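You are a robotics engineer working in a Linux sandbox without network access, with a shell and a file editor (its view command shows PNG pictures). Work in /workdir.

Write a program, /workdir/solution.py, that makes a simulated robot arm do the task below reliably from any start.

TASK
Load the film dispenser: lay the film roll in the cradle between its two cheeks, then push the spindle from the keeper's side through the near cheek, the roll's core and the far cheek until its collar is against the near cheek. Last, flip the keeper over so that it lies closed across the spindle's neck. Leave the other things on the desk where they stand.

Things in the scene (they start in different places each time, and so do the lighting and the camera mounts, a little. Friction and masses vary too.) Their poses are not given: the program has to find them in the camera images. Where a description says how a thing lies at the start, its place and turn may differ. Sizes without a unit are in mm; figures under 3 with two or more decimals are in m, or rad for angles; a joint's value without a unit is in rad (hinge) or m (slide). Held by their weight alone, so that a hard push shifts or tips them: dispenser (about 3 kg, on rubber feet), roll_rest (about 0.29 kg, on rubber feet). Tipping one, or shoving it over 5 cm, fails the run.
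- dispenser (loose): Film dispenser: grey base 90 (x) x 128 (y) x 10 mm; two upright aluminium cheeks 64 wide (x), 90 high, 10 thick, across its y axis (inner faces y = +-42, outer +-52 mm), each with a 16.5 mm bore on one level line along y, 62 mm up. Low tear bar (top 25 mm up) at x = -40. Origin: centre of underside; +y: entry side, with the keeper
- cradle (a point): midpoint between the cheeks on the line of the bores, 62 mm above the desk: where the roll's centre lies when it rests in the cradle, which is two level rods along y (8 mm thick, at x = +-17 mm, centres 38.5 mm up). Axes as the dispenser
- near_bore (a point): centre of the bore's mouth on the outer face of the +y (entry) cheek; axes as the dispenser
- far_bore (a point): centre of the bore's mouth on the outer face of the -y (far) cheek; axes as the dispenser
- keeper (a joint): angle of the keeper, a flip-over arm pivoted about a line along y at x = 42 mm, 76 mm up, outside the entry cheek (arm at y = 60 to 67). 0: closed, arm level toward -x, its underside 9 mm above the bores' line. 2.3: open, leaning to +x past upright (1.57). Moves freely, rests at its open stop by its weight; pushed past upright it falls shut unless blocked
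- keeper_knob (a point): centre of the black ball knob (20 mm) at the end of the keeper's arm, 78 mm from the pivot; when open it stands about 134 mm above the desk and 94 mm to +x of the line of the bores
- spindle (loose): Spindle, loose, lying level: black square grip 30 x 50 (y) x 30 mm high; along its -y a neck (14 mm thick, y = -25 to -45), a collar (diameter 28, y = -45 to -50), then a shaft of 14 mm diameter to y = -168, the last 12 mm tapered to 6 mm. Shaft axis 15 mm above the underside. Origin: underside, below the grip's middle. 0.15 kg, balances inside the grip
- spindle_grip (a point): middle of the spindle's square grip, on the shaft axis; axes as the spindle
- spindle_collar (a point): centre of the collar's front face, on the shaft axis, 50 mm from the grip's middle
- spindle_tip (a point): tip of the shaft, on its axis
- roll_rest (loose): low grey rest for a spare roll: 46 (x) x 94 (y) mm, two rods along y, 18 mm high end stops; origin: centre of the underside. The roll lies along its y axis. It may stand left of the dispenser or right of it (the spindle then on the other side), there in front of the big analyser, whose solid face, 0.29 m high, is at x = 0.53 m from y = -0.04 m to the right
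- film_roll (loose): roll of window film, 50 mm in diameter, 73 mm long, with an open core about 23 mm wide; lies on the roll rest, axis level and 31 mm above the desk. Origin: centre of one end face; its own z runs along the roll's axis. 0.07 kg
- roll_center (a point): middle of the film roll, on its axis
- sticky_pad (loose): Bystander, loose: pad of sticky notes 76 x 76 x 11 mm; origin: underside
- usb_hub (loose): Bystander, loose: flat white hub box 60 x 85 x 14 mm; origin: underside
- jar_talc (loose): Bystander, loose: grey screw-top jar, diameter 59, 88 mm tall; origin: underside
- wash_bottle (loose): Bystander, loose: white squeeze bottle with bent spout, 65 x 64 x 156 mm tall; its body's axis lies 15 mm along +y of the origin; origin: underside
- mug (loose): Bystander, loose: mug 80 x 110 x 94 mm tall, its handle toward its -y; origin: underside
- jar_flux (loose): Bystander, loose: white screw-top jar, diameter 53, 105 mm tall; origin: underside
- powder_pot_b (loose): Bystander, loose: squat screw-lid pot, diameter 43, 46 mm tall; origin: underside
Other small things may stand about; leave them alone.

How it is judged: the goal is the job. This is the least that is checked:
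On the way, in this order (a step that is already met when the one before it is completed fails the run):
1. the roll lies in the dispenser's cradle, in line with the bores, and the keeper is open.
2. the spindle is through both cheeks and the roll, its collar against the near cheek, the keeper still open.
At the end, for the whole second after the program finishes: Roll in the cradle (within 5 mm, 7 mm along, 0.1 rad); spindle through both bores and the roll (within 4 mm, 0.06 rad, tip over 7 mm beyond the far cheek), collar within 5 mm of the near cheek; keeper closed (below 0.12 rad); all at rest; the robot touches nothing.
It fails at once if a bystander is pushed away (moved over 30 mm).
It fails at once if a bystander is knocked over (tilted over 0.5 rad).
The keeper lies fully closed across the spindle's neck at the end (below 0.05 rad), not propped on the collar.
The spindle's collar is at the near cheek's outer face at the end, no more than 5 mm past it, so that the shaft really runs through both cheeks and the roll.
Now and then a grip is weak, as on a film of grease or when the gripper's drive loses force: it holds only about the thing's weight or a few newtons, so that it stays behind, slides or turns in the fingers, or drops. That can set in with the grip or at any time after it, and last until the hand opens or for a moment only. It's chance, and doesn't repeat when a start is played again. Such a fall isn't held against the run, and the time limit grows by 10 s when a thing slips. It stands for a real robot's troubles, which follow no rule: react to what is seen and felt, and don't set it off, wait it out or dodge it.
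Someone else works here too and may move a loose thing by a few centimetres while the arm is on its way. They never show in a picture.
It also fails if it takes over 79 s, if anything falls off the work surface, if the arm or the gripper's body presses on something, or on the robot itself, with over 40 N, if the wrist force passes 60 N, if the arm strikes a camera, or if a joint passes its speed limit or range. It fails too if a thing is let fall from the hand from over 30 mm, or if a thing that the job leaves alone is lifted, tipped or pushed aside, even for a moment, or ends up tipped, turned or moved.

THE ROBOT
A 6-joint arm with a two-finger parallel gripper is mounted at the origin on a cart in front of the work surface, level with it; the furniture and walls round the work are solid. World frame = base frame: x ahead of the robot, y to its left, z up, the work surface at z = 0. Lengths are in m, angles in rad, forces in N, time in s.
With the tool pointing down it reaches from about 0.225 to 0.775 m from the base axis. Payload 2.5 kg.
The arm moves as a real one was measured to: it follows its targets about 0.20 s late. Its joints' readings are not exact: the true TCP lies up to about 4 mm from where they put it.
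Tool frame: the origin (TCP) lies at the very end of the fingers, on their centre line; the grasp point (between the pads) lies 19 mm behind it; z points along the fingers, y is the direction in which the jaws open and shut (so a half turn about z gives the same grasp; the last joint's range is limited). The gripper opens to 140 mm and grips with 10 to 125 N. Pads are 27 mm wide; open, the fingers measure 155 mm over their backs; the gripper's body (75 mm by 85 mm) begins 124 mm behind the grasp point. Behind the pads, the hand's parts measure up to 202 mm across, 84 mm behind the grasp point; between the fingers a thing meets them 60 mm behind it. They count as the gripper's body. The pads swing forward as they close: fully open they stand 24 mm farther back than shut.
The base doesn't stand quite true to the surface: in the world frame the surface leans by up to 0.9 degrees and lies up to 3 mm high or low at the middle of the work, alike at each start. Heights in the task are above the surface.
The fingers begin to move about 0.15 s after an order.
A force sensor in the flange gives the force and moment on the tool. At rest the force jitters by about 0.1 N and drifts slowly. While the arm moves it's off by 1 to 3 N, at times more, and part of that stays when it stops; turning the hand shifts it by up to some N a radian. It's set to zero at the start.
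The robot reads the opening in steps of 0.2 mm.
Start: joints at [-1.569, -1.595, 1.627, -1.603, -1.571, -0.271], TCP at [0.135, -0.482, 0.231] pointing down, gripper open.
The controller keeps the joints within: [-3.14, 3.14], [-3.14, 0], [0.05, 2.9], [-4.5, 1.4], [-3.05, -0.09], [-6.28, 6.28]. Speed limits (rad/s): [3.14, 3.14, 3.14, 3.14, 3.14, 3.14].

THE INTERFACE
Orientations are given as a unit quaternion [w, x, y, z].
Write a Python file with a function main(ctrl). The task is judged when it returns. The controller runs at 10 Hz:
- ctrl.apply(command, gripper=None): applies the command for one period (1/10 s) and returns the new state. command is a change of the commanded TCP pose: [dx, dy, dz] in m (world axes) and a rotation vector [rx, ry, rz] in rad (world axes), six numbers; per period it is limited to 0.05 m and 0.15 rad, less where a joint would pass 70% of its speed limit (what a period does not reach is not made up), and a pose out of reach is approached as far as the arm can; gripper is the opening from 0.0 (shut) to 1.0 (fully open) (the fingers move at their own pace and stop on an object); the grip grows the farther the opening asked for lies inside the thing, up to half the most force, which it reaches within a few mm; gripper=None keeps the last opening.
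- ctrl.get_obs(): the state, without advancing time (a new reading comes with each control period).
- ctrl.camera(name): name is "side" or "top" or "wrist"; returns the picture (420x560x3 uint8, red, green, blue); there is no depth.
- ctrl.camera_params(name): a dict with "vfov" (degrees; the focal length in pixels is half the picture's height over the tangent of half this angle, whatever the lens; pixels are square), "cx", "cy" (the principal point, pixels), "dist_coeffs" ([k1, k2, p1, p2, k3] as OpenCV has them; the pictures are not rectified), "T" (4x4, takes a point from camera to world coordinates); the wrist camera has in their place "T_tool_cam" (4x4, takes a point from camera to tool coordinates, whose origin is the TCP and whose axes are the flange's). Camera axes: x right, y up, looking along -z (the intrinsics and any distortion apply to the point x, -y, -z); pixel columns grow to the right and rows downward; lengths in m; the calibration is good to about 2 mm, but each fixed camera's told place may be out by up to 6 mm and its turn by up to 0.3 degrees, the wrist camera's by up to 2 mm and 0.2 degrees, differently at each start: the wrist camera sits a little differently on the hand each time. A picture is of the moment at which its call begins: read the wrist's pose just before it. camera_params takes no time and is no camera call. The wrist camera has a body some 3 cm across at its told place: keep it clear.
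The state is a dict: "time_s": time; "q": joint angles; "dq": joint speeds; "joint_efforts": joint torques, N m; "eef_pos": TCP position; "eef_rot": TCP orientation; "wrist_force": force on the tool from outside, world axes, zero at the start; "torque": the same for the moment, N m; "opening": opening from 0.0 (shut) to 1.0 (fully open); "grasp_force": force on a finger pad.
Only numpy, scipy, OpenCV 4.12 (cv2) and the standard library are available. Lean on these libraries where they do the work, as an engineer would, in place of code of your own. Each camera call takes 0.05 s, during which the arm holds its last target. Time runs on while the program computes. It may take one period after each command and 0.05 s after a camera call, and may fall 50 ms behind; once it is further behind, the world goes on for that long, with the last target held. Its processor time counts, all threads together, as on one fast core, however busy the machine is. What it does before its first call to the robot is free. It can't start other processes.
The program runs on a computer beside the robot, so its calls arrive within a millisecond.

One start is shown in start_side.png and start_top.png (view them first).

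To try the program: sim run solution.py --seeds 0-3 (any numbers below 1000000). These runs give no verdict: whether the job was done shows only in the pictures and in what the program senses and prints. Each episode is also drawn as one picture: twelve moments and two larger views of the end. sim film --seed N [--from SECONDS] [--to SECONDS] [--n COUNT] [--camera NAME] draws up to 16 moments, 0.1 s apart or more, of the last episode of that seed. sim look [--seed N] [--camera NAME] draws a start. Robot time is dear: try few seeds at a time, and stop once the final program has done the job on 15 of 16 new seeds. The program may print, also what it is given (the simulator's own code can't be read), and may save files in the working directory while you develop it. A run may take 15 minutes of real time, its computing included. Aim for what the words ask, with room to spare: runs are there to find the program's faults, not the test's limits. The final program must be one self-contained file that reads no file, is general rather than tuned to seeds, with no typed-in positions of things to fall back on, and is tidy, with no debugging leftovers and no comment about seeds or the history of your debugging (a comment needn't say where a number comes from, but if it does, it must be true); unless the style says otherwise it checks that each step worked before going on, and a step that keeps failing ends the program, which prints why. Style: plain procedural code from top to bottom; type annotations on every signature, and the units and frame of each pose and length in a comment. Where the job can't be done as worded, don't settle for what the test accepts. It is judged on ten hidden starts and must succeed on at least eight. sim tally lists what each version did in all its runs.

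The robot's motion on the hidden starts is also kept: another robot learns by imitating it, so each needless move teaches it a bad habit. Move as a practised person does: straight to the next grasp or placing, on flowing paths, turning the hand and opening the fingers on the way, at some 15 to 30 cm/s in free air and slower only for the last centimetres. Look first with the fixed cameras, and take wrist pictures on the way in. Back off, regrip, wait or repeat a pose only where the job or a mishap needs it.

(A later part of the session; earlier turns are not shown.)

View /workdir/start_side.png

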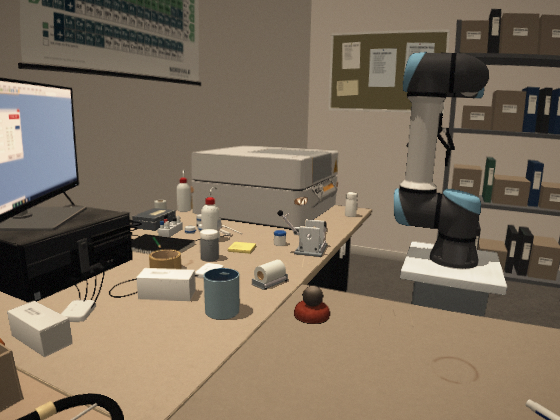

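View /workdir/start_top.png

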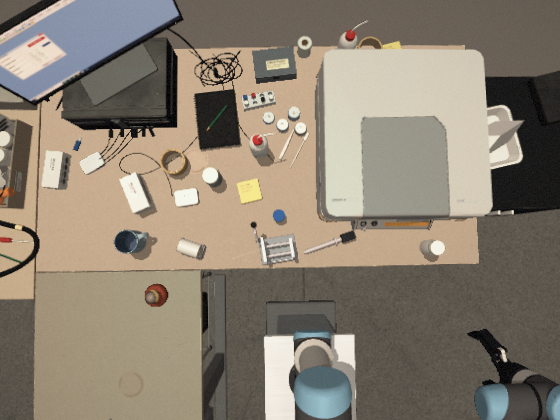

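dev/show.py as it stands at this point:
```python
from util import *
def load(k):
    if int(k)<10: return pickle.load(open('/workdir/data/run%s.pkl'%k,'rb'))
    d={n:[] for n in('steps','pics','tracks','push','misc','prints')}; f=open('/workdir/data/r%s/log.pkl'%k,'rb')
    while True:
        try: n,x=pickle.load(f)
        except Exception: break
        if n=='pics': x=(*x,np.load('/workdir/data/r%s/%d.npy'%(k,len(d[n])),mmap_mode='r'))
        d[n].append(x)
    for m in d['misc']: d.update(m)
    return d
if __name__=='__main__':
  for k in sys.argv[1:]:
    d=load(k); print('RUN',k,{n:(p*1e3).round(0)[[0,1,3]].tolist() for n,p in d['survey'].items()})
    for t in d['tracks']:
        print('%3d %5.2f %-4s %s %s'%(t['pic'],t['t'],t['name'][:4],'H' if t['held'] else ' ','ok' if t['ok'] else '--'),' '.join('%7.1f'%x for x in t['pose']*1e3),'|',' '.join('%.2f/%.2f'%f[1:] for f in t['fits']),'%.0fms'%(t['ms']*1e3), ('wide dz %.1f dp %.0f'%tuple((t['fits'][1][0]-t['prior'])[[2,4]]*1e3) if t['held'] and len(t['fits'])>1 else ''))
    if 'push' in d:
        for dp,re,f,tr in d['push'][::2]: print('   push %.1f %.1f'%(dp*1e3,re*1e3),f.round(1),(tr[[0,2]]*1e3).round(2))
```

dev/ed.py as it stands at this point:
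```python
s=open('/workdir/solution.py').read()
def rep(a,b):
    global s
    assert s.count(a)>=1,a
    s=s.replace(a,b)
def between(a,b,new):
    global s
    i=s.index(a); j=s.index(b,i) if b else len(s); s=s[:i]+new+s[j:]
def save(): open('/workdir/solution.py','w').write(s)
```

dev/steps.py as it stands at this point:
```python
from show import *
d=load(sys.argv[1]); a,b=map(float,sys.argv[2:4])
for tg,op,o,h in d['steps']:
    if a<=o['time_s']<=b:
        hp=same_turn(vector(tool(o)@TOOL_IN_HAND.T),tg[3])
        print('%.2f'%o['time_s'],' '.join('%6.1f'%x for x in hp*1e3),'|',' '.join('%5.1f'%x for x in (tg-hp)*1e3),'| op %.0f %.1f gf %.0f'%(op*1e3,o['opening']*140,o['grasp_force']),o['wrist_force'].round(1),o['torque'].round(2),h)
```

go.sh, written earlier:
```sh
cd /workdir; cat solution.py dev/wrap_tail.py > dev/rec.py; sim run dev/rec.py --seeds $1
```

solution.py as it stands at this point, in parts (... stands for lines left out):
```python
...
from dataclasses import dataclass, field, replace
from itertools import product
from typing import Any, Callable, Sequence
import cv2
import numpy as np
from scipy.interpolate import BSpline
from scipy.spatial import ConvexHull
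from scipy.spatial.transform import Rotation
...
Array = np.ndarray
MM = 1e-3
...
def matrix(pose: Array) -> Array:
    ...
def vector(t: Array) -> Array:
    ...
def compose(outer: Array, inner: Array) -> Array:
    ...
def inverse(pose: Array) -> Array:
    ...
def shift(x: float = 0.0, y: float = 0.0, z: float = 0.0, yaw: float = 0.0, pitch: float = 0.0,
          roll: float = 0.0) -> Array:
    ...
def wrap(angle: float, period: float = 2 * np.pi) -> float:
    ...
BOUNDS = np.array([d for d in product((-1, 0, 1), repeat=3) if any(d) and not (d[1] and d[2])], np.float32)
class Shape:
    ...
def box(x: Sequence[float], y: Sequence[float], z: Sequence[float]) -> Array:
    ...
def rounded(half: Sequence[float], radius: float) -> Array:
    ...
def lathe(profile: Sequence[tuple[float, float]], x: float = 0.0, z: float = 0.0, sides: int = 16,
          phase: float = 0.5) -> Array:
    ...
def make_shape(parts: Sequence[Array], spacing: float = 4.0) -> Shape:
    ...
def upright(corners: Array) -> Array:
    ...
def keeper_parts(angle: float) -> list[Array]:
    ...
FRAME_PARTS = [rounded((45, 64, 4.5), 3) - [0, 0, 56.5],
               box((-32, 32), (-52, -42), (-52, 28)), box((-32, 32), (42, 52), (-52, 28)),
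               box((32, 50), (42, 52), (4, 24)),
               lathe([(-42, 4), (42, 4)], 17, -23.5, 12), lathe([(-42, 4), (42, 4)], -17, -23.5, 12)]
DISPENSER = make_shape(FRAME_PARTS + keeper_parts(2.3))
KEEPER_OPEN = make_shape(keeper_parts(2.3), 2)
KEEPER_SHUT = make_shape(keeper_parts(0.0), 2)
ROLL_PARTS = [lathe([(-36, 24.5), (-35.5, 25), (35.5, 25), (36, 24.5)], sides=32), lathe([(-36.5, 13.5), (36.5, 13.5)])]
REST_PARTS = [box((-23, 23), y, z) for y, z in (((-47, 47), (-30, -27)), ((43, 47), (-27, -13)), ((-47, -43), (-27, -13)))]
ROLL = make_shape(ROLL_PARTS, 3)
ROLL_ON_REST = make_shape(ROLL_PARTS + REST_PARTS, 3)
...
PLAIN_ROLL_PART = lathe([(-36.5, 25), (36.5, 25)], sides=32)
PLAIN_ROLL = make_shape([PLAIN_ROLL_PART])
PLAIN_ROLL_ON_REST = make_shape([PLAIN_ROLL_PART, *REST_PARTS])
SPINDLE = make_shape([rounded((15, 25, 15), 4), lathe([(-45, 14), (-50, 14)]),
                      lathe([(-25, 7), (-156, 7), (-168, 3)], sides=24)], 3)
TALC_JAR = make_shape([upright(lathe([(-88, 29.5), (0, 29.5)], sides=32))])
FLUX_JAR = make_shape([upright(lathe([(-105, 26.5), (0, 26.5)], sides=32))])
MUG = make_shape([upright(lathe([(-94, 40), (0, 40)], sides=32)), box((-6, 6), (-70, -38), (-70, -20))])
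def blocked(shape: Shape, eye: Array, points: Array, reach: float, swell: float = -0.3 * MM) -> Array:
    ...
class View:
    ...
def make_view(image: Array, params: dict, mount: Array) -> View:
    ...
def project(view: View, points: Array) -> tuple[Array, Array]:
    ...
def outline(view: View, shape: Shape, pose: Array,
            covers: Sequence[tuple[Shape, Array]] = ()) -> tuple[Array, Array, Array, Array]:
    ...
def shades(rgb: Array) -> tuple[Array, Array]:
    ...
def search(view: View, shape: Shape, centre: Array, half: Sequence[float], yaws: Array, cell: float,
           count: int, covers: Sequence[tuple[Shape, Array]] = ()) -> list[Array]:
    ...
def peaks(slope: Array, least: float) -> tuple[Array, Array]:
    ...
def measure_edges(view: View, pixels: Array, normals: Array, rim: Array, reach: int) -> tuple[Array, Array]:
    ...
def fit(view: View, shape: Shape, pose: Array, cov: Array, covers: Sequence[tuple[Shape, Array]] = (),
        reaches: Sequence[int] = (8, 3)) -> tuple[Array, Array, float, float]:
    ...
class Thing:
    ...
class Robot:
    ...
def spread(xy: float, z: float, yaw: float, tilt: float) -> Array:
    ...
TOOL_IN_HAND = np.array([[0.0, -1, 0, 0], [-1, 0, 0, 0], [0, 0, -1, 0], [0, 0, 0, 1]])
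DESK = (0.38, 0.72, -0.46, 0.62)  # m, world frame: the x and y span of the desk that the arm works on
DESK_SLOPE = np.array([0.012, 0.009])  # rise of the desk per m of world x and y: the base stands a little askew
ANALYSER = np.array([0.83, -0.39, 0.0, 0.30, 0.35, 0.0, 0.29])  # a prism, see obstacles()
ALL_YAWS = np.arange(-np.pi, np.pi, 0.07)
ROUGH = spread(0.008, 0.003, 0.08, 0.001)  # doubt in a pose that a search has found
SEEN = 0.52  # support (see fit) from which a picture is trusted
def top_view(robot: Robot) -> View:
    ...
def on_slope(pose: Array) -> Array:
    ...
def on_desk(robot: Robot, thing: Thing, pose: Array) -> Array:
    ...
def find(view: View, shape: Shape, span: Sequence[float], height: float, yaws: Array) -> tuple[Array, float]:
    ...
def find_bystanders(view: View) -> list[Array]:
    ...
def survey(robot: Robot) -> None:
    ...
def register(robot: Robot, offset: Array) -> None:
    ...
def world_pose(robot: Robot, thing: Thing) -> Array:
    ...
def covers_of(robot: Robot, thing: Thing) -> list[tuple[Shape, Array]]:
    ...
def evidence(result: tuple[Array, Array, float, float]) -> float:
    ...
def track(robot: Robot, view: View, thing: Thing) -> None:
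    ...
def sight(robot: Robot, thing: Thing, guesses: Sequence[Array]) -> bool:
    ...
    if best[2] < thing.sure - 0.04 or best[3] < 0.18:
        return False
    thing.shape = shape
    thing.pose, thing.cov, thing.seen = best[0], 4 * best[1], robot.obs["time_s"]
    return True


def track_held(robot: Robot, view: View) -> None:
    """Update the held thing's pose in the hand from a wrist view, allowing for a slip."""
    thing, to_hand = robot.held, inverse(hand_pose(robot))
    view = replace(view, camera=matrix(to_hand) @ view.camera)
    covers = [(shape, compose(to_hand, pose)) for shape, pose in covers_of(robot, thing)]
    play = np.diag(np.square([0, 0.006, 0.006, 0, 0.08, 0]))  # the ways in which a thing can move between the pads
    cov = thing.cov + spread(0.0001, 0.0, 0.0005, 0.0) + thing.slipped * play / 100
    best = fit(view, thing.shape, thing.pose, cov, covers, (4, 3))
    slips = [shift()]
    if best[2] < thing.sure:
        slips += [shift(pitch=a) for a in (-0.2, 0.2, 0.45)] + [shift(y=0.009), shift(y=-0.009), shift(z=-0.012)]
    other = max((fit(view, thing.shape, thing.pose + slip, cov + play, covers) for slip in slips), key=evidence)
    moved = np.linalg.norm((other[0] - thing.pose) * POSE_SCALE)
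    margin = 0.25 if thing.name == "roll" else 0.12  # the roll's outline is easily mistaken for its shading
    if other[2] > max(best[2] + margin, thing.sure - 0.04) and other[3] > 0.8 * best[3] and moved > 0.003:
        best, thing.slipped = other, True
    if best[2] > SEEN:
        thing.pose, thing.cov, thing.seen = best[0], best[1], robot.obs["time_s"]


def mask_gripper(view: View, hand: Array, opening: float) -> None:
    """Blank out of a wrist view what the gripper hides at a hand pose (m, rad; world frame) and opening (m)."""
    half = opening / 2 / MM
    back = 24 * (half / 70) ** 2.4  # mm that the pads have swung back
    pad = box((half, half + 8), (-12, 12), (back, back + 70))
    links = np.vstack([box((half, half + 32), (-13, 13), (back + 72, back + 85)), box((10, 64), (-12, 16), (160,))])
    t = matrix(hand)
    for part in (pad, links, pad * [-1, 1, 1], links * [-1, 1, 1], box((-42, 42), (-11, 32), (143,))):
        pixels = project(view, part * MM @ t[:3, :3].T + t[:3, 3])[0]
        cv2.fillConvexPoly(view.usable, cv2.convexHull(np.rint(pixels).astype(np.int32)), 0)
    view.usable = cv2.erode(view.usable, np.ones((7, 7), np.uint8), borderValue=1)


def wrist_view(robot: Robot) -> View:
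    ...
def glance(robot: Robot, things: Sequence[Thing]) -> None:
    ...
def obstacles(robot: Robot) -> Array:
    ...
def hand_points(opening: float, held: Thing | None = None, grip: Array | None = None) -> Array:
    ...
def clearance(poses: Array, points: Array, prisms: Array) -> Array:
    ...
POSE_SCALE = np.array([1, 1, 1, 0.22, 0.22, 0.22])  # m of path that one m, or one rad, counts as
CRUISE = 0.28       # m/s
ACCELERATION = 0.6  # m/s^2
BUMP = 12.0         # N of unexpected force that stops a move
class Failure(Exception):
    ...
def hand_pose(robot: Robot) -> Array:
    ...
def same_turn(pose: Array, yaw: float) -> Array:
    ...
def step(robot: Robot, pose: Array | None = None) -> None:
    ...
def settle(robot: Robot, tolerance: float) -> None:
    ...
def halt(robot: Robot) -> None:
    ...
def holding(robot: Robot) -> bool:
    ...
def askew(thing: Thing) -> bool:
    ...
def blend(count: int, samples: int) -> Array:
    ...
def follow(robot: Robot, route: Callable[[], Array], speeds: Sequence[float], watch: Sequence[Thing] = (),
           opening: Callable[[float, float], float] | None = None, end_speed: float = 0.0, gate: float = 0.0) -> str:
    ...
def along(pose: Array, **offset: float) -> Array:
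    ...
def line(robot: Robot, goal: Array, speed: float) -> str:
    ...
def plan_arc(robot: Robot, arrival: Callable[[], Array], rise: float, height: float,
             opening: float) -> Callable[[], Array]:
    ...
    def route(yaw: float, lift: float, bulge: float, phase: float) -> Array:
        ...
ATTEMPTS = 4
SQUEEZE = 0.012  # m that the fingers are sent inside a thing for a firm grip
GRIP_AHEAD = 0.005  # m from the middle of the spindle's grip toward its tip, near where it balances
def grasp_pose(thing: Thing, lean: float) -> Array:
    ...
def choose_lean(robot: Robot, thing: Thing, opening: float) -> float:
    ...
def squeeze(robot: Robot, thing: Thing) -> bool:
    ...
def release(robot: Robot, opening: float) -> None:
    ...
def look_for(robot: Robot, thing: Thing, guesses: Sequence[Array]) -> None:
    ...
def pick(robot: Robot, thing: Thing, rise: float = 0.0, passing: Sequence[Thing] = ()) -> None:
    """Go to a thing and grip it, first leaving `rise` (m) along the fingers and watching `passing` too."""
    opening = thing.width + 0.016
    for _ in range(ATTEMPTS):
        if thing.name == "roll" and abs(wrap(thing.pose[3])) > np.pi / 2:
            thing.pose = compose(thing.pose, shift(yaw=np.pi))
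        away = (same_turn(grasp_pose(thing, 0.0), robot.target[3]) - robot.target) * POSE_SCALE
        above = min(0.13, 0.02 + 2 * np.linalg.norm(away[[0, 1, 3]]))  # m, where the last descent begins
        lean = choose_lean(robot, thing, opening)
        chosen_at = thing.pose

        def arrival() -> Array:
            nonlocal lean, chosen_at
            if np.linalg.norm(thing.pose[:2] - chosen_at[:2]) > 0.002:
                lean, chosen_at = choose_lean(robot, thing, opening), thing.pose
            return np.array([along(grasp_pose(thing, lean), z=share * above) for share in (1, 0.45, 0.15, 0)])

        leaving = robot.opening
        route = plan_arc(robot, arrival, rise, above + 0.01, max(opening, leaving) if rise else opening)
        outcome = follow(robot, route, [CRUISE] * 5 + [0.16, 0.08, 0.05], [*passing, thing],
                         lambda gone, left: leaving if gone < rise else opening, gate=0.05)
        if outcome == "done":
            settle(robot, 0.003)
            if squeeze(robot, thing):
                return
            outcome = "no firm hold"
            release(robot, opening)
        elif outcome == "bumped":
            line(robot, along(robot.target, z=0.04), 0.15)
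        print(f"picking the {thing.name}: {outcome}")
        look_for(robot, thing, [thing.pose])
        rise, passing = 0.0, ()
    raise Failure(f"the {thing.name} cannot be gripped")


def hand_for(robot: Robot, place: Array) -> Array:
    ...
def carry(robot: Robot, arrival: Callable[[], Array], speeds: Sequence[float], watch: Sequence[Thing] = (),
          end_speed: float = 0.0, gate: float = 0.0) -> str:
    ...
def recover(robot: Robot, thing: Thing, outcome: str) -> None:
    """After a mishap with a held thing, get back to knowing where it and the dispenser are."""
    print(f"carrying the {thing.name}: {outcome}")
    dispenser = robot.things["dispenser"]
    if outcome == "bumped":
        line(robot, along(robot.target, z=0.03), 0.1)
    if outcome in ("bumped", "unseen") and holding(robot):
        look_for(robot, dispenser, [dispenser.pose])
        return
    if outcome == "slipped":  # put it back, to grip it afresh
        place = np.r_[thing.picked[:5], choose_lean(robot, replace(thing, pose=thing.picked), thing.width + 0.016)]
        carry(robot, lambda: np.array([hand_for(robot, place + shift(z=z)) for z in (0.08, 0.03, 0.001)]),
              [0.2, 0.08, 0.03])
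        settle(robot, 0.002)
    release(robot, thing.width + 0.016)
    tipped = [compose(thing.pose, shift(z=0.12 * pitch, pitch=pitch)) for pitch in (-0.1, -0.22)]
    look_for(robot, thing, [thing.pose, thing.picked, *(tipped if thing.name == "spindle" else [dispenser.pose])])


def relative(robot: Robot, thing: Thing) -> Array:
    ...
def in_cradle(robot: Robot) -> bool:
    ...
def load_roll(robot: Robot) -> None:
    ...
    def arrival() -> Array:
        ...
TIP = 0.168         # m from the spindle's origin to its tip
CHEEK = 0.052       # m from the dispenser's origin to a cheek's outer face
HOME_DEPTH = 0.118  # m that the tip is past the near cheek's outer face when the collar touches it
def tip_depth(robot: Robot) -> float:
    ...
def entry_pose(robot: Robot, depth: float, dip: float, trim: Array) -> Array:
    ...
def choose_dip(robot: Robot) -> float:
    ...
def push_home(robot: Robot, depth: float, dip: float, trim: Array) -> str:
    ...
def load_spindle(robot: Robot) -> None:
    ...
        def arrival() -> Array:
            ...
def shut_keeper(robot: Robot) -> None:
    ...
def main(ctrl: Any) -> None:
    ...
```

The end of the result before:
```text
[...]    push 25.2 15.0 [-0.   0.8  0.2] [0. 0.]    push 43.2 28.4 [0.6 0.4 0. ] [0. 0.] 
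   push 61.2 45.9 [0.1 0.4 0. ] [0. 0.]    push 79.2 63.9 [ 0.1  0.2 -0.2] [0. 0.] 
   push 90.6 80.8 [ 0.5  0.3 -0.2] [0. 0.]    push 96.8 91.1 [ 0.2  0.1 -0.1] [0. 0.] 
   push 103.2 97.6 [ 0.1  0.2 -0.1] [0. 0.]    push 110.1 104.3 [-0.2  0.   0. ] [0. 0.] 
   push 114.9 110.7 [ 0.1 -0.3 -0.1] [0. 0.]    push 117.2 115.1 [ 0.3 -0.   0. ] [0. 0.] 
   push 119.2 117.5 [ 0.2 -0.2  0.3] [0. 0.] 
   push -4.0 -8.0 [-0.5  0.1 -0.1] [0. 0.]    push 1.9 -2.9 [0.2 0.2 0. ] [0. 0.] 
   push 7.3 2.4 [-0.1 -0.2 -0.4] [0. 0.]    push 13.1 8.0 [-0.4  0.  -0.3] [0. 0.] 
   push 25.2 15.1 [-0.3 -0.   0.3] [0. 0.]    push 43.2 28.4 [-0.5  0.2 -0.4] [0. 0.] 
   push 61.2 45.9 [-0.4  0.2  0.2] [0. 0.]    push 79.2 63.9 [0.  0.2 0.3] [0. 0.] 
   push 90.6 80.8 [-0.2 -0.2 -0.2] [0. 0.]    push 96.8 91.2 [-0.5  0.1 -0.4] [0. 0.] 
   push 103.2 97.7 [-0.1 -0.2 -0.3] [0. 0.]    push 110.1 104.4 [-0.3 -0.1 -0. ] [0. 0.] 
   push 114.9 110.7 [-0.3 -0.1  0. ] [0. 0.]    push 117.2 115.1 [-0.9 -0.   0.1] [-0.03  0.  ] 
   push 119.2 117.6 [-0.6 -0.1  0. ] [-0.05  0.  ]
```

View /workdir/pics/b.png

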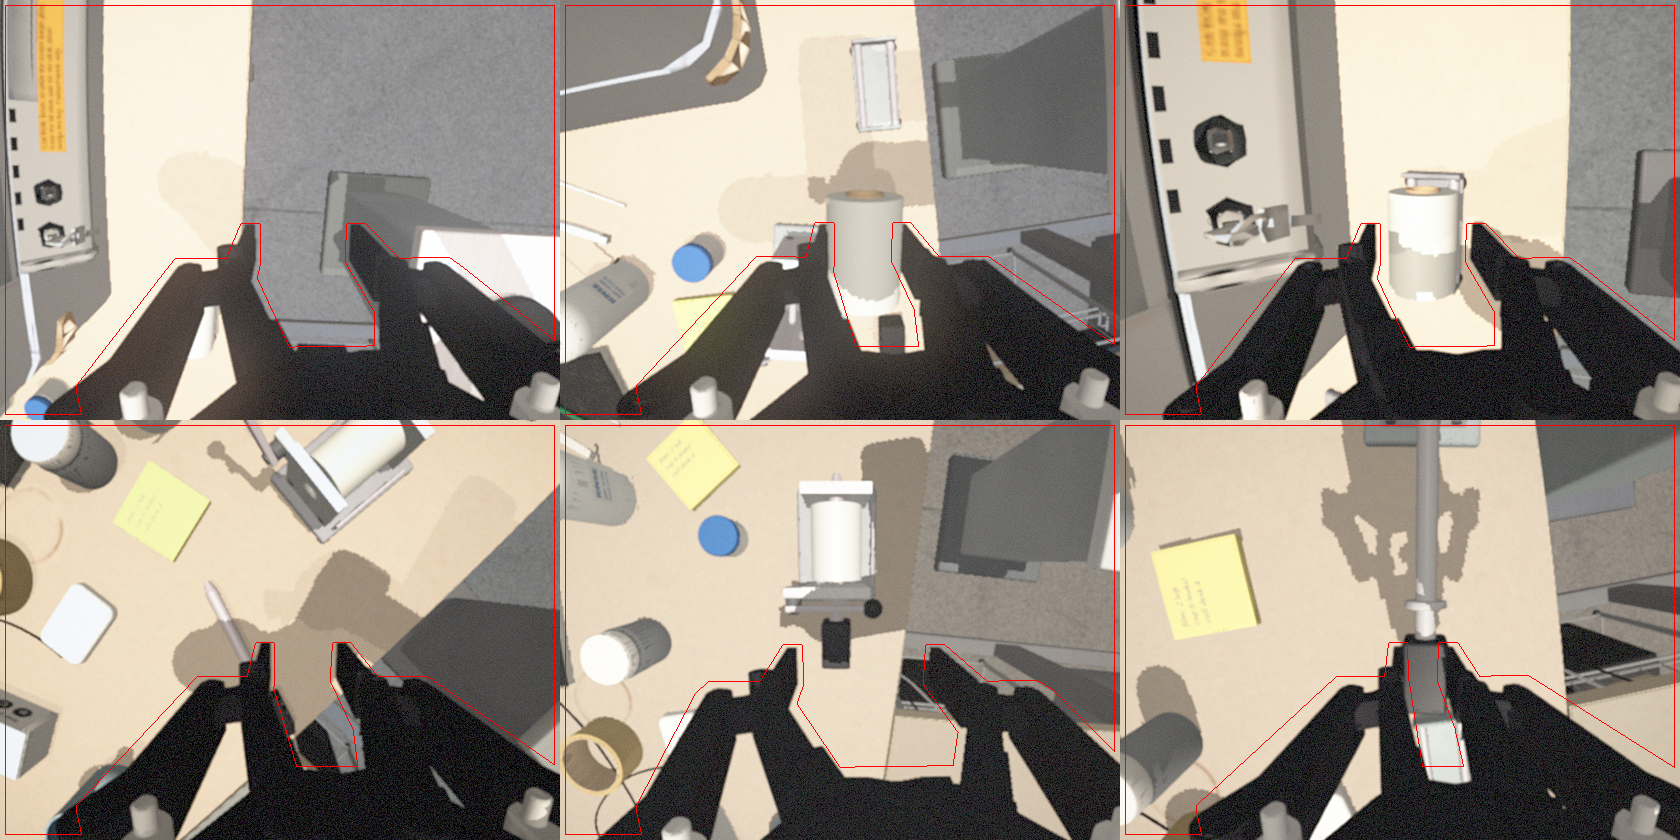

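```bash
cd /workdir; cat > dev/t8.py <<'E'
from show import *
from t7h import mk
play=np.diag(np.square([0,.006,.006,0,.08,0]))
for k in sys.argv[1:]:
    d=load(k)
    for name in('roll','spindle'):
        H=[u for u in d['tracks'] if u['held'] and u['name']==name]
        if not H: continue
        r,th=mk(d,H[0]); p=H[0]['prior']; c=H[0]['cov']; out=[];q=[]
        for t in H:
            if name=='roll' and k=='10' and t['pic']>22: break
            r,th=mk(d,t); th.pose=p; th.cov=c; v=view_of(d,t['pic']); track_held(r,v)
            if th.slipped: print('FALSE',k,t['pic'],(th.pose-p)*1e3)
            else: p,c=th.pose,th.cov
            ih=inverse(t['hand']); v=replace(v,camera=matrix(ih)@v.camera); cv=[(SH[a],compose(ih,b)) for a,b in t['covers']]
            w=fit(v,th.shape,p,c+play,cv); L=.168 if name=='spindle' else .036; q.append(fit(v,th.shape,p,c,cv,(4,3))[2])
            out.append(((w[0]-p)[2]-L*(w[0]-p)[4])*1e3)
        print(k,name,(p*1e3).round(1),'\n  tipz',' '.join('%.1f'%x for x in out),'\n  q   ',' '.join('%.2f'%x for x in q))
E
sed -n '1,7p' dev/t7.py > dev/t7h.py; python3 dev/t8.py 0 2 3 10 11
```

```text
0 roll [-0.3 -0.2 16.4  2.7 -0.5  1.4] 
  tipz -7.5 -5.9 -7.5 2.5 1.8 2.5 1.5 1.6 2.4 2.3 1.9 -7.8 -5.6 8.1 
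  q    0.49 0.47 0.49 0.55 0.64 0.61 0.62 0.64 0.55 0.46 0.51 0.43 0.36 0.34
0 spindle [-0.9  5.2  8.7  0.5  0.6  9.8] 
  tipz -0.4 
  q    0.89
FALSE 2 12 [-0.0608  3.7746 -7.7538  0.8004 79.2542  4.2159]
2 roll [  0.2  -0.9  16.1   0.1   0.  -19.1] 
  tipz -7.0 -7.2 -7.4 -10.6 -1.4 -1.0 -1.1 -0.8 -9.8 -0.5 -9.6 -9.4 6.3 
  q    0.55 0.56 0.57 0.41 0.56 0.54 0.59 0.62 0.54 0.61 0.55 0.44 0.24
2 spindle [-0.7  4.8  9.  -0.7  2.8 67.6] 
  tipz 0.1 0.1 0.2 -0.4 -2.8 -2.2 -0.9 -0.3 -1.5 -0.3 -1.5 -0.7 0.1 0.5 -0.1 -0.3 -1.0 -1.0 -0.9 -1.0 -0.6 -0.9 -1.7 -2.4 -2.5 -2.6 -3.6 -3.0 
  q    0.91 0.92 0.93 0.87 0.76 0.84 0.74 0.70 0.60 0.71 0.77 0.87 0.88 0.82 0.83 0.82 0.79 0.80 0.79 0.79 0.79 0.82 0.79 0.78 0.78 0.75 0.81 0.80
3 roll [ 0.6 -0.3 15.7  2.5 -0.6 -1.5] 
  tipz -2.0 -2.0 -5.1 -1.8 -1.8 -0.7 0.4 0.3 -0.0 -9.5 5.7 -0.4 
  q    0.57 0.54 0.53 0.54 0.48 0.57 0.67 0.63 0.66 0.61 0.40 0.65
3 spindle [ 0.3  4.3 12.3 -0.6 -0.3 29. ] 
  tipz -3.5 -3.1 -3.0 -3.9 -4.3 -5.3 -3.7 -3.7 -3.2 -1.7 -0.0 -0.1 -0.4 0.2 0.3 0.5 0.2 -0.2 0.1 -0.2 -0.1 -1.7 -2.3 -1.5 -1.7 -1.2 -1.2 -2.1 -2.8 -2.3 -2.4 
  q    0.79 0.79 0.76 0.72 0.69 0.67 0.71 0.67 0.68 0.72 0.78 0.81 0.86 0.81 0.83 0.85 0.81 0.80 0.78 0.77 0.75 0.76 0.73 0.76 0.75 0.75 0.72 0.73 0.74 0.83 0.85
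10 roll [ -0.5   0.5   9.7   0.9  -0.4 -43.3] 
  tipz 3.7 3.3 1.4 1.2 1.0 0.5 -0.6 0.2 -0.5 0.2 1.7 11.6 -0.2 -0.0 
  q    0.49 0.51 0.60 0.61 0.62 0.60 0.54 0.56 0.65 0.62 0.53 0.44 0.64 0.67
10 spindle [-0.1  4.3 12.1 -0.7 -0.7 24.6] 
  tipz -3.2 -2.8 -2.9 -2.5 -2.0 -0.9 -1.1 -1.6 -2.0 -1.6 -1.4 -0.9 -1.0 -1.0 -1.0 -1.6 -1.4 -1.5 -2.1 -1.1 -1.2 -1.8 -1.7 -2.0 -3.0 -2.4 
  q    0.81 0.83 0.84 0.76 0.76 0.84 0.87 0.84 0.82 0.86 0.88 0.88 0.84 0.82 0.82 0.80 0.81 0.81 0.80 0.81 0.81 0.82 0.82 0.78 0.88 0.89
11 roll [  0.7   0.   15.7  -3.5  -0.8 -27. ] 
  tipz -0.2 -0.3 -0.1 -0.0 -0.2 -0.2 0.0 4.7 0.2 0.5 0.1 0.0 -9.8 1.0 0.6 
  q    0.69 0.69 0.70 0.68 0.65 0.63 0.66 0.57 0.66 0.55 0.62 0.63 0.58 0.41 0.44
11 spindle [ 0.3  4.3 11.8  1.6 -2.  35.3] 
  tipz -3.6 -2.7 -2.3 -2.0 -1.8 -4.5 -3.3 -2.9 -3.5 -2.9 -3.2 -2.7 -1.2 -1.7 -1.2 -1.3 -1.7 -2.3 -2.1 -2.2 -2.5 -2.5 -2.3 -2.0 -2.2 -2.1 -1.8 -2.4 -2.6 -2.5 -1.7 -3.7 -3.6 
  q    0.77 0.79 0.82 0.84 0.86 0.72 0.76 0.74 0.70 0.71 0.74 0.76 0.85 0.87 0.87 0.82 0.85 0.84 0.83 0.83 0.81 0.80 0.81 0.80 0.80 0.79 0.82 0.79 0.80 0.79 0.79 0.83 0.88
```

```bash
cd /workdir/dev; python3 - <<'E'
from ed import *
between("def track_held(","def mask_gripper",'''def track_held(robot: Robot, view: View) -> None:
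    """Update the held thing's pose in the hand from a wrist view; for the spindle, allow for a slip."""
    thing, to_hand = robot.held, inverse(hand_pose(robot))
    view = replace(view, camera=matrix(to_hand) @ view.camera)
    covers = [(shape, compose(to_hand, pose)) for shape, pose in covers_of(robot, thing)]
    play = np.diag(np.square([0, 0.006, 0.006, 0, 0.08, 0]))  # the ways in which it can move between the pads
    cov = thing.cov + spread(0.0001, 0.0, 0.0005, 0.0) + thing.slipped * play / 100
    best = fit(view, thing.shape, thing.pose, cov, covers, (4, 3))
    if thing.name == "spindle":
        slips = [shift()]
        if best[2] < 0.62:
            slips += [shift(pitch=a) for a in (-0.2, 0.2, 0.45)] + [shift(y=0.009), shift(z=-0.012)]
        other = max((fit(view, thing.shape, thing.pose + slip, cov + play, covers) for slip in slips), key=evidence)
        moved = np.linalg.norm((compose(other[0], shift(y=-TIP)) - compose(thing.pose, shift(y=-TIP)))[:3])
        gain = other[2] - best[2]
        if other[2] > 0.62 and ((gain > 0.12 and moved > 0.003) or (gain > 0.03 and moved > 0.0065)):
            best, thing.slipped = fit(view, thing.shape, other[0], cov + play, covers, (3, 3)), True
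    if best[2] > SEEN:
        thing.pose, thing.cov, thing.seen = best[0], best[1], robot.obs["time_s"]


''')
between('    if outcome == "bumped":\n        line(robot, along(robot.target, z=0.03)','        place = np.r_','''    if outcome == "bumped":
        line(robot, along(robot.target, z=max(0.03, 0.11 - robot.target[2])), 0.15)
    if outcome in ("bumped", "unseen") and holding(robot):
        look_for(robot, dispenser, [dispenser.pose])
        if outcome == "unseen" or thing.name == "spindle":
            return
    if outcome in ("bumped", "slipped") and holding(robot):  # put it back, to grip it afresh
''')
save()
E
cd ..; python3 dev/t7.py 2 3 10 11 | grep spindle; bash dev/go.sh 0,1,7,8
```

```text
false 11 43 spindle [-0.3434  0.919  -2.6595 -0.8859 31.8729 -0.9686]
false 11 48 spindle [-0.2643  0.985  -2.7513 -0.7756 38.2918  1.4289]
false 11 49 spindle [-0.3359  0.9298 -2.5528 -0.7907 35.3031 -1.8565]
false 11 50 spindle [-0.3808  0.8976 -2.6936 -0.6001 32.6407 -1.665 ]
false 11 51 spindle [-0.3526  0.9954 -3.3208 -0.6446 33.5198 -0.7065]
false 11 52 spindle [-0.3351  0.956  -3.1249 -1.0939 33.5277 -1.1311]
false 11 53 spindle [-0.277   0.9273 -3.2015 -0.8797 29.9425 -0.0611]
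false 11 54 spindle [-0.3583  0.7968 -2.5275 -0.1123 30.1883 -1.5948]
('spindle', 'none') 118 slip 0.07 seen 1.00 tip err after accepted [8.4 9.1 9.3]
('spindle', 'z4') 118 slip 0.58 seen 1.00 tip err after accepted [4.7 8.2 9.5]
('spindle', 'z9') 118 slip 0.92 seen 0.98 tip err after accepted [3.7 7.2 9.5]
('spindle', 'y4') 118 slip 0.98 seen 0.99 tip err after accepted [4.1 7.1 9.5]
('spindle', 'y9') 118 slip 0.99 seen 0.99 tip err after accepted [4.  7.1 9.3]
('spindle', 'p.04') 118 slip 0.75 seen 1.00 tip err after accepted [3.9 7.7 9.2]
('spindle', 'p.1') 118 slip 0.99 seen 0.99 tip err after accepted [3.9 7.1 9.3]
('spindle', 'p.3') 118 slip 0.99 seen 0.99 tip err after accepted [4.  7.2 9.4]
seed 0: ran (23.79 s, 0.64 s of it while the program computed)
  peaks (forces smoothed over 0.04 s; joint_speed as a share of its limit): {'wrist_N': 14.1, 'joint_speed': 0.36}
  printed:
    record 15
    7.5 roll [-0.      0.0004  0.0002  0.0042 -0.0072 -0.0576] 0.5612533182096613
    12.6 carrying the spindle: unseen
    19.8 spindle done 0.28 [ 0.0001  0.1026 -0.0036 -0.0007 -0.0078  0.0118] 0.11739226181509413
    22.2 keeper done 0.20497799422171242 0.17963260556134517
    22.4 keeper done 0.6889660215409464 0.18577834240024352
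    22.4 the dispenser is loaded
seed 1: ran (26.98 s, 0.43 s of it while the program computed)
  peaks (forces smoothed over 0.04 s; joint_speed as a share of its limit): {'wrist_N': 15.52, 'joint_speed': 0.3}
  printed:
    record 13
    9.2 roll [-0.      0.0004 -0.0004  0.0049 -0.0026 -0.0121] 0.533422510342331
    16.9 the spindle is blocked 2 mm in
    18.2 the spindle is blocked 2 mm in
    23.0 spindle done 0.0 [ 0.0002  0.1027 -0.0037 -0.002  -0.0012  0.1873] 0.11730383015203402
    25.4 keeper done 0.26522068975129653 0.1260426047205074
    25.6 keeper done 0.7719788887362422 0.1690785847896682
    25.6 the dispenser is loaded
seed 7: ran (26.84 s, 0.34 s of it while the program computed)
  peaks (forces smoothed over 0.04 s; joint_speed as a share of its limit): {'wrist_N': 8.63, 'joint_speed': 0.55}
  printed:
    record 14
    8.6 roll [-0.0002  0.0005  0.0002  0.0034 -0.0049 -0.045 ] 0.534311993818486
    22.9 spindle done 0.0 [-0.0002  0.1027 -0.0033  0.0005 -0.0086 -0.3354] 0.11733083755716162
    25.2 keeper done 0.2599375001750111 0.0957881161739271
    25.5 keeper done 0.7605647621223194 0.12466832795431104
    25.5 the dispenser is loaded
seed 8: ran (28.92 s, 0.82 s of it while the program computed)
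  peaks (forces smoothed over 0.04 s; joint_speed as a share of its limit): {'wrist_N': 11.55, 'joint_speed': 0.43}; upsets: ['spindle was moved 16 mm at 13.4 s']
  printed:
    record 12
    7.5 roll [-0.0011 -0.0012  0.0015 -0.0135 -0.0085  0.0014] 0.3860775150091562
    7.5 carrying the roll: not seated
    17.2 carrying the spindle: unseen
    25.0 spindle done 0.0 [ 0.0001  0.1024 -0.0031 -0.0017 -0.0086  0.0405] 0.11754865729045894
    27.3 keeper done 0.2426338181498855 0.1294970708036686
    27.6 keeper done 0.742947854462753 0.16128578008952324
    27.6 the dispenser is loaded
seed 0 drawn, picture: /workdir/pics/film_15_0.png
seed 1 drawn, picture: /workdir/pics/film_15_1.png
seed 7 drawn, picture: /workdir/pics/film_15_7.png
seed 8 drawn, picture: /workdir/pics/film_15_8.png
4 run
```

```bash
cd /workdir; python3 dev/show.py 13 | grep -v push| awk '$2>11 && $2<19.5' | cut -c1-170; python3 dev/steps.py 13 12.2 13.7;  python3 dev/show.py 13 | grep push; python3 dev/show.py 12 | grep -v push| awk '$2>11.5 && $2<19.5 && !/ H /' | cut -c1-170;python3 dev/show.py 15 | grep -v push| awk '$2>10 && $2<15 && !/ H /' | cut -c1-170
```

```text
RUN 13 {'dispenser': [568.0, 67.0, 317.0], 'roll': [565.0, 372.0, -122.0], 'spindle': [470.0, -151.0, 110.0]}
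 30 11.13 disp   --   576.0    64.0    62.5   328.2     4.1   -14.5 | 0.00/0.00 1ms 
 30 11.13 spin   ok   480.1  -157.1    12.5   113.8     7.7   -12.9 | 0.77/0.52 8ms 
 31 11.38 disp   --   576.0    64.0    62.5   328.2     4.1   -14.5 | 0.00/0.00 0ms 
 31 11.38 spin   ok   479.9  -157.0    12.3   113.7     7.7   -12.9 | 0.80/0.52 12ms 
 32 11.63 disp   --   576.0    64.0    62.5   328.2     4.1   -14.5 | 0.00/0.00 0ms 
 32 11.63 spin   ok   479.7  -157.1    12.2   114.1     7.8   -12.9 | 0.83/0.52 12ms 
 33 11.88 disp   --   576.0    64.0    62.5   328.2     4.1   -14.5 | 0.00/0.00 0ms 
 33 11.88 spin   ok   479.6  -157.1    12.2   114.1     7.8   -12.9 | 0.85/0.51 12ms 
 34 12.73 spin H ok     0.6     4.4     5.5     0.7    -0.1   164.2 | 0.83/0.41 0.85/0.41 24ms wide dz -1.3 dp 20
 35 12.98 spin H ok     0.5     4.4     5.5     0.5    -0.0   172.1 | 0.81/0.41 0.83/0.41 33ms wide dz -1.0 dp 4
 35 12.98 disp   --   576.0    64.0    62.5   328.2     4.1   -14.5 | 0.00/0.00 4ms 
 36 13.23 spin H ok     0.5     4.4     5.4     0.3     0.1   173.8 | 0.75/0.41 0.79/0.41 32ms wide dz -2.1 dp 6
 36 13.23 disp   --   576.0    64.0    62.5   328.2     4.1   -14.5 | 0.00/0.00 6ms 
 37 13.48 spin H ok     0.4     4.4     5.4    -0.2     0.2   176.2 | 0.58/0.41 0.58/0.41 0.54/0.42 0.54/0.43 0.37/0.39 0.41/0.42 0.55/0.42 92ms wide dz -0.6 dp 17
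 37 13.48 disp   --   576.0    64.0    62.5   328.2     4.1   -14.5 | 0.00/0.00 4ms 
 38 13.73 spin H ok     0.3     4.4     5.3    -0.7     0.3   177.2 | 0.56/0.41 0.59/0.42 0.59/0.41 0.48/0.43 0.37/0.39 0.42/0.43 0.59/0.41 94ms wide dz -2.4 dp 13
 38 13.73 disp   --   576.0    64.0    62.5   328.2     4.1   -14.5 | 0.00/0.03 12ms 
 39 13.98 spin H ok     0.3     4.5     5.3    -1.0     0.3   178.5 | 0.57/0.41 0.59/0.42 0.62/0.41 0.52/0.43 0.39/0.39 0.44/0.43 0.61/0.41 75ms wide dz -3.0 dp 25
 39 13.98 disp   ok   576.0    64.1    62.5   328.2     4.1   -14.5 | 0.75/0.44 12ms 
 40 14.23 spin H ok     0.3     4.5     5.2    -1.0     0.4   179.4 | 0.64/0.41 0.66/0.42 20ms wide dz -4.2 dp 43
 40 14.23 disp   ok   576.4    64.3    62.5   328.1     4.2   -14.5 | 0.70/0.89 12ms 
 41 14.48 spin H ok     0.4     5.3     2.2    -1.0    35.7   180.8 | 0.74/0.41 0.84/0.41 0.84/0.41 24ms wide dz -2.8 dp 38
 41 14.48 disp   ok   576.4    64.4    62.7   328.5     4.2   -14.6 | 0.76/1.19 15ms 
 42 14.73 spin H ok     0.3     5.2     2.4    -0.8    34.0   182.7 | 0.86/0.41 0.86/0.41 20ms wide dz 0.5 dp -6
 42 14.73 disp   ok   576.6    64.5    62.7   327.2     4.2   -14.6 | 0.68/1.09 12ms 
 43 14.98 spin H ok     0.3     5.1     2.7    -0.6    30.1   183.5 | 0.87/0.41 0.87/0.41 24ms wide dz 0.8 dp -12
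 43 14.98 disp   ok   576.7    64.6    62.4   325.3     4.1   -14.7 | 0.73/1.09 20ms 
 44 15.23 spin H ok     0.3     5.1     3.0    -0.1    27.4   183.8 | 0.75/0.41 0.75/0.41 33ms wide dz 0.9 dp -7
 44 15.23 disp   ok   576.3    64.6    62.4   323.6     4.1   -14.6 | 0.66/0.70 15ms 
 45 15.48 spin H ok     0.3     5.2     2.9    -0.3    30.5   184.3 | 0.79/0.41 0.79/0.41 28ms wide dz 0.4 dp 15
 45 15.48 disp   ok   576.6    64.7    62.1   321.4     4.0   -14.7 | 0.62/0.53 16ms 
 46 15.73 spin H ok     0.4     5.1     3.1    -0.3    29.2   184.7 | 0.83/0.41 0.83/0.41 31ms wide dz 0.6 dp 1
 46 15.73 disp   ok   576.5    64.7    62.0   321.8     4.0   -14.7 | 0.72/0.16 12ms 
 47 15.98 spin H ok     0.4     5.0     3.3    -0.3    26.6   184.8 | 0.85/0.41 0.85/0.41 16ms wide dz 0.7 dp -2
 47 15.98 disp   --   576.5    64.7    62.0   321.8     4.0   -14.7 | 0.93/0.09 8ms 
 48 16.33 spin H ok     0.4     5.0     3.5    -0.3    24.2   185.1 | 0.85/0.41 0.84/0.41 20ms wide dz 0.5 dp -6
 48 16.33 disp   ok   576.5    64.4    61.9   322.0     4.0   -14.7 | 0.69/0.16 4ms 
 49 16.58 spin H ok     0.5     4.9     3.6    -0.3    21.8   185.3 | 0.83/0.41 0.83/0.41 20ms wide dz 0.0 dp -6
 49 16.58 disp   ok   576.6    64.2    61.7   321.8     4.0   -14.7 | 0.68/0.20 8ms 
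 50 17.03 spin H ok     0.4     5.0     3.6    -0.7    17.3   185.6 | 0.83/0.41 0.83/0.41 32ms wide dz 0.0 dp -10
 51 17.38 spin H ok     0.5     4.9     3.6    -0.6    18.0   185.8 | 0.84/0.41 0.84/0.41 24ms wide dz 0.0 dp 2
 52 17.73 spin H ok     0.5     4.9     3.6    -0.6    17.8   185.9 | 0.83/0.41 0.83/0.41 20ms wide dz -0.0 dp -1
 52 17.73 disp   ok   576.9    63.3    61.6   321.8     4.0   -14.7 | 0.68/0.17 8ms 
 53 17.98 spin H ok     0.5     4.9     3.7    -0.6    17.4   186.2 | 0.83/0.41 0.82/0.41 32ms wide dz 0.3 dp 3
 53 17.98 disp   ok   576.9    62.9    61.5   320.8     4.1   -14.7 | 0.67/0.21 16ms 
 54 18.33 spin H ok     0.5     5.0     3.7    -0.8    15.7   186.2 | 0.83/0.41 0.84/0.41 36ms wide dz 0.0 dp -4
 55 18.68 spin H ok     0.5     4.9     3.6    -0.7    16.0   186.3 | 0.84/0.41 0.84/0.41 32ms wide dz -0.2 dp 1
 56 19.13 spin H ok     0.5     4.9     3.6    -0.6    17.5   186.3 | 0.85/0.41 0.85/0.41 16ms wide dz 0.1 dp 3
 56 19.13 disp   ok   577.3    61.6    61.5   321.0     4.0   -14.7 | 0.66/0.16 8ms 
 57 19.38 spin H ok     0.5     4.9     3.6    -0.6    15.9   186.0 | 0.84/0.42 0.85/0.41 20ms wide dz -0.1 dp -2
 57 19.38 disp   ok   577.5    61.3    61.4   320.4     4.0   -14.7 | 0.70/0.18 8ms 
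12.23  480.9 -162.0    9.3  114.2    8.0 -249.9 |   0.6   0.0  -2.4  -0.1  -0.2  -0.1 | op 46 46.0 gf 0 [-2.2 -0.2  0.5] [-0.07  0.49 -0.04] None
12.33  481.3 -161.9    7.8  114.1    7.9 -249.9 |   0.3   0.0  -0.9  -0.0  -0.1  -0.1 | op 37 46.0 gf 0 [-1.8 -0.8  0.7] [-0.07  0.49 -0.03] None
12.43  481.4 -161.9    7.3  114.1    8.0 -249.9 |   0.1  -0.1   1.5  -0.0  -0.2  -0.1 | op 34 38.2 gf 0 [-2.  -0.8  0.6] [-0.08  0.48 -0.03] None
12.53  481.4 -161.9    7.8  114.1    8.0 -249.7 |   0.1  -0.1   2.3   0.0  -0.2  -0.3 | op 32 34.4 gf 2 [-1.9 -0.4 -0.5] [-0.06  0.51 -0.03] None
12.63  481.4 -161.8    9.0  114.1    8.0 -249.7 |   0.1  -0.1   2.6  -0.0  -0.2  -0.3 | op 30 32.6 gf 16 [-2.1 -0.3 -0.6] [-0.07  0.61 -0.03] None
12.73  481.4 -161.8   10.2  114.1    8.1 -249.7 |   0.1  -0.1   1.4   0.0  -0.3  -0.3 | op 18 31.0 gf 37 [-2.1 -0.6 -0.7] [-0.07  0.61 -0.04] None
12.88  481.3 -161.9   11.4  114.0    8.2 -249.5 |  -1.2  -0.3   6.0   0.1  -0.4  -0.5 | op 18 29.5 gf 60 [-1.7 -0.5 -1.6] [-0.07  0.6  -0.03] spindle
12.98  480.4 -161.9   14.7  114.0    8.6 -249.2 |  -4.2  -0.8  18.2   0.0  -0.8  -0.8 | op 18 29.5 gf 60 [-1.2 -1.  -2.3] [-0.06  0.6  -0.01] spindle
13.13  477.4 -162.5   27.2  114.1    8.4 -249.3 |  -6.0  -0.9  24.5  -0.0  -0.6  -0.7 | op 18 29.5 gf 60 [-1.5 -0.2 -1.4] [-0.07  0.6  -0.03] spindle
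13.23  474.1 -163.0   40.2  114.1    9.0 -248.8 | -10.7  -1.6  43.0  -0.0  -1.2  -1.2 | op 18 29.5 gf 60 [-0.7 -0.3 -2.8] [-0.06  0.62 -0.02] spindle
13.38  467.3 -164.5   69.9  114.1    8.1 -249.6 | -10.8   1.4  40.2   1.1  -0.3   0.8 | op 18 29.5 gf 60 [-1.9 -0.2 -2.2] [-0.11  0.6  -0.04] spindle
13.48  461.8 -163.2   90.9  114.9    8.3 -247.9 | -13.2  20.0  46.0  10.0  -0.7   9.9 | op 18 29.5 gf 60 [-2.4 -2.7 -2. ] [-0.3   0.61 -0.09] spindle
13.63  453.5 -150.0  122.8  121.6    7.2 -241.5 |  -9.2  31.5  25.4  15.1   0.2  16.4 | op 18 29.5 gf 60 [-1.8 -2.3 -0.7] [-0.27  0.59 -0.07] spindle
   push -4.0 -9.8 [ 0.1 -0.1  0.1] [0. 0.]
   push 1.9 -3.4 [ 0.   0.  -0.1] [0. 0.]
   push 7.3 1.1 [ 0.4 13.3  0.2] [0. 0.]
   push 1.3 -3.5 [0.1 0.1 0.2] [0.  3.5]
   push 6.7 0.5 [-0.1 15.4  0.5] [0.  3.5]
   push 0.7 -4.4 [ 0.2  0.2 -0.2] [ 0.  -3.5]
   push 6.2 1.7 [ 0.  -0.1 -0.1] [ 0.  -3.5]
   push 11.7 7.2 [-0.2 -0.2  0.1] [ 0.  -3.5]
   push 22.1 13.9 [-0.3  0.5  0. ] [ 0.  -3.5]
   push 40.1 27.2 [-0.2  0.7 -0.2] [ 0.  -3.5]
   push 58.1 44.6 [0.2 0.5 0.3] [ 0.  -3.5]
   push 76.1 62.7 [-0.1 -0.1  0.2] [ 0.  -3.5]
   push 89.4 79.9 [-0.2  0.2 -0.2] [ 0.  -3.5]
   push 95.7 90.5 [ 0.2  0.3 -0.2] [ 0.  -3.5]
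   push 102.1 97.2 [-0.2  0.6  0.3] [ 0.  -3.5]
   push 108.9 103.8 [ 0.3  0.3 -0.2] [ 0.  -3.5]
   push 114.3 110.6 [ 0.1  0.3 -0.5] [ 0.  -3.5]
   push 116.9 115.0 [ 0.1 -0.   0.2] [ 0.  -3.5]
   push 118.9 117.3 [-0.   0.5  0.5] [ 0.  -3.5]
RUN 12 {'dispenser': [532.0, 74.0, 221.0], 'roll': [474.0, -225.0, -239.0], 'spindle': [469.0, 393.0, -590.0]}
 29 11.61 disp   ok   537.5    79.5    62.4   228.5     6.6   -13.1 | 0.78/1.06 16ms 
 30 11.86 disp   ok   537.7    79.9    62.4   229.1     6.7   -13.1 | 0.79/1.11 15ms 
 31 12.11 disp   ok   537.6    80.2    62.4   228.8     6.7   -13.2 | 0.77/1.17 20ms 
 32 12.36 disp   ok   537.5    80.3    62.3   227.4     6.7   -13.3 | 0.78/1.14 20ms 
 33 12.61 disp   ok   537.4    80.3    62.1   225.4     6.6   -13.4 | 0.78/1.06 20ms 
 33 12.61 spin   --   475.6   394.9    15.0  -590.0    14.2    -5.0 | 0.73/0.07 12ms 
 34 12.86 disp   ok   537.3    80.2    61.8   223.6     6.4   -13.5 | 0.75/1.13 16ms 
 34 12.86 spin   ok   474.7   399.1    16.5  -591.4    14.1    -5.0 | 0.83/0.19 8ms 
 35 13.11 disp   ok   537.2    80.3    61.4   223.0     6.3   -13.6 | 0.74/1.15 16ms 
 35 13.11 spin   ok   474.1   399.8    15.9  -585.3    14.1    -5.0 | 0.84/0.42 12ms 
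 36 13.36 disp   ok   537.3    80.0    61.0   223.3     6.0   -13.7 | 0.69/0.90 18ms 
 36 13.36 spin   ok   474.0   400.0    14.7  -585.4    14.2    -4.9 | 0.86/0.51 12ms 
 37 13.61 spin   ok   482.7   412.9    13.6  -583.4    14.2    -4.9 | 0.53/0.53 0.85/0.53 0.60/0.53 107ms 
 38 13.86 spin   ok   482.4   412.3    13.4  -582.4    14.2    -4.9 | 0.87/0.52 12ms 
 39 14.11 spin   ok   482.1   411.7    13.0  -582.0    14.2    -4.9 | 0.88/0.52 31ms 
 40 14.36 spin   ok   482.0   411.5    12.9  -581.4    14.2    -4.9 | 0.88/0.51 16ms 
 41 14.61 spin   ok   482.1   411.3    13.0  -581.5    14.2    -4.8 | 0.88/0.50 9ms 
 48 16.66 disp   --   537.3    80.0    61.0   223.3     6.0   -13.7 | 0.93/0.10 11ms 
 49 16.91 disp   --   537.3    80.0    61.0   223.3     6.0   -13.7 | 0.91/0.09 12ms 
 50 17.16 disp   --   537.3    80.0    61.0   223.3     6.0   -13.7 | 0.90/0.07 12ms 
 51 17.51 disp   --   537.3    80.0    61.0   223.3     6.0   -13.7 | 0.98/0.08 0.09/1.37 0.07/1.35 0.09/1.33 0.07/1.37 0ms 
 57 19.22 disp   ok   536.7    79.6    60.8   219.1     4.7   -12.4 | 0.73/0.65 0.73/0.65 0.12/1.19 0.13/0.84 0.14/1.15 0ms 
 58 19.43 disp   ok   536.8    79.4    60.4   217.0     3.1   -10.3 | 0.73/0.65 16ms 
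 30 10.03 spin   ok   520.6   495.4    16.0   -92.0    10.1   -10.9 | 0.88/0.52 11ms 
 31 10.28 spin   ok   520.5   495.3    15.9   -91.9    10.1   -10.9 | 0.87/0.50 8ms 
 37 12.07 disp   --   543.6   179.8    62.1  -236.7    12.2   -11.0 | 0.00/0.00 4ms 
 38 12.32 disp   --   543.6   179.8    62.1  -236.7    12.2   -11.0 | 0.00/0.00 4ms 
 39 12.57 disp   --   543.6   179.8    62.1  -236.7    12.2   -11.0 | 0.00/0.00 4ms 
 40 12.93 disp   --   543.6   179.8    62.1  -236.7    12.2   -11.0 | 0.00/0.00 0.11/1.00 0.10/0.80 0.10/0.82 0.10/0.76 0ms 
 44 14.44 disp   ok   544.4   179.0    61.7  -235.9     9.9   -10.0 | 0.77/0.50 0.77/0.50 0.19/0.85 0.19/0.85 0.77/0.50 0ms 
 45 14.69 disp   ok   544.4   179.1    61.7  -237.3     9.1   -10.8 | 0.76/0.49 13ms 
 46 14.94 disp   --   544.4   179.1    61.7  -237.3     9.1   -10.8 | 0.87/0.09 12ms
```

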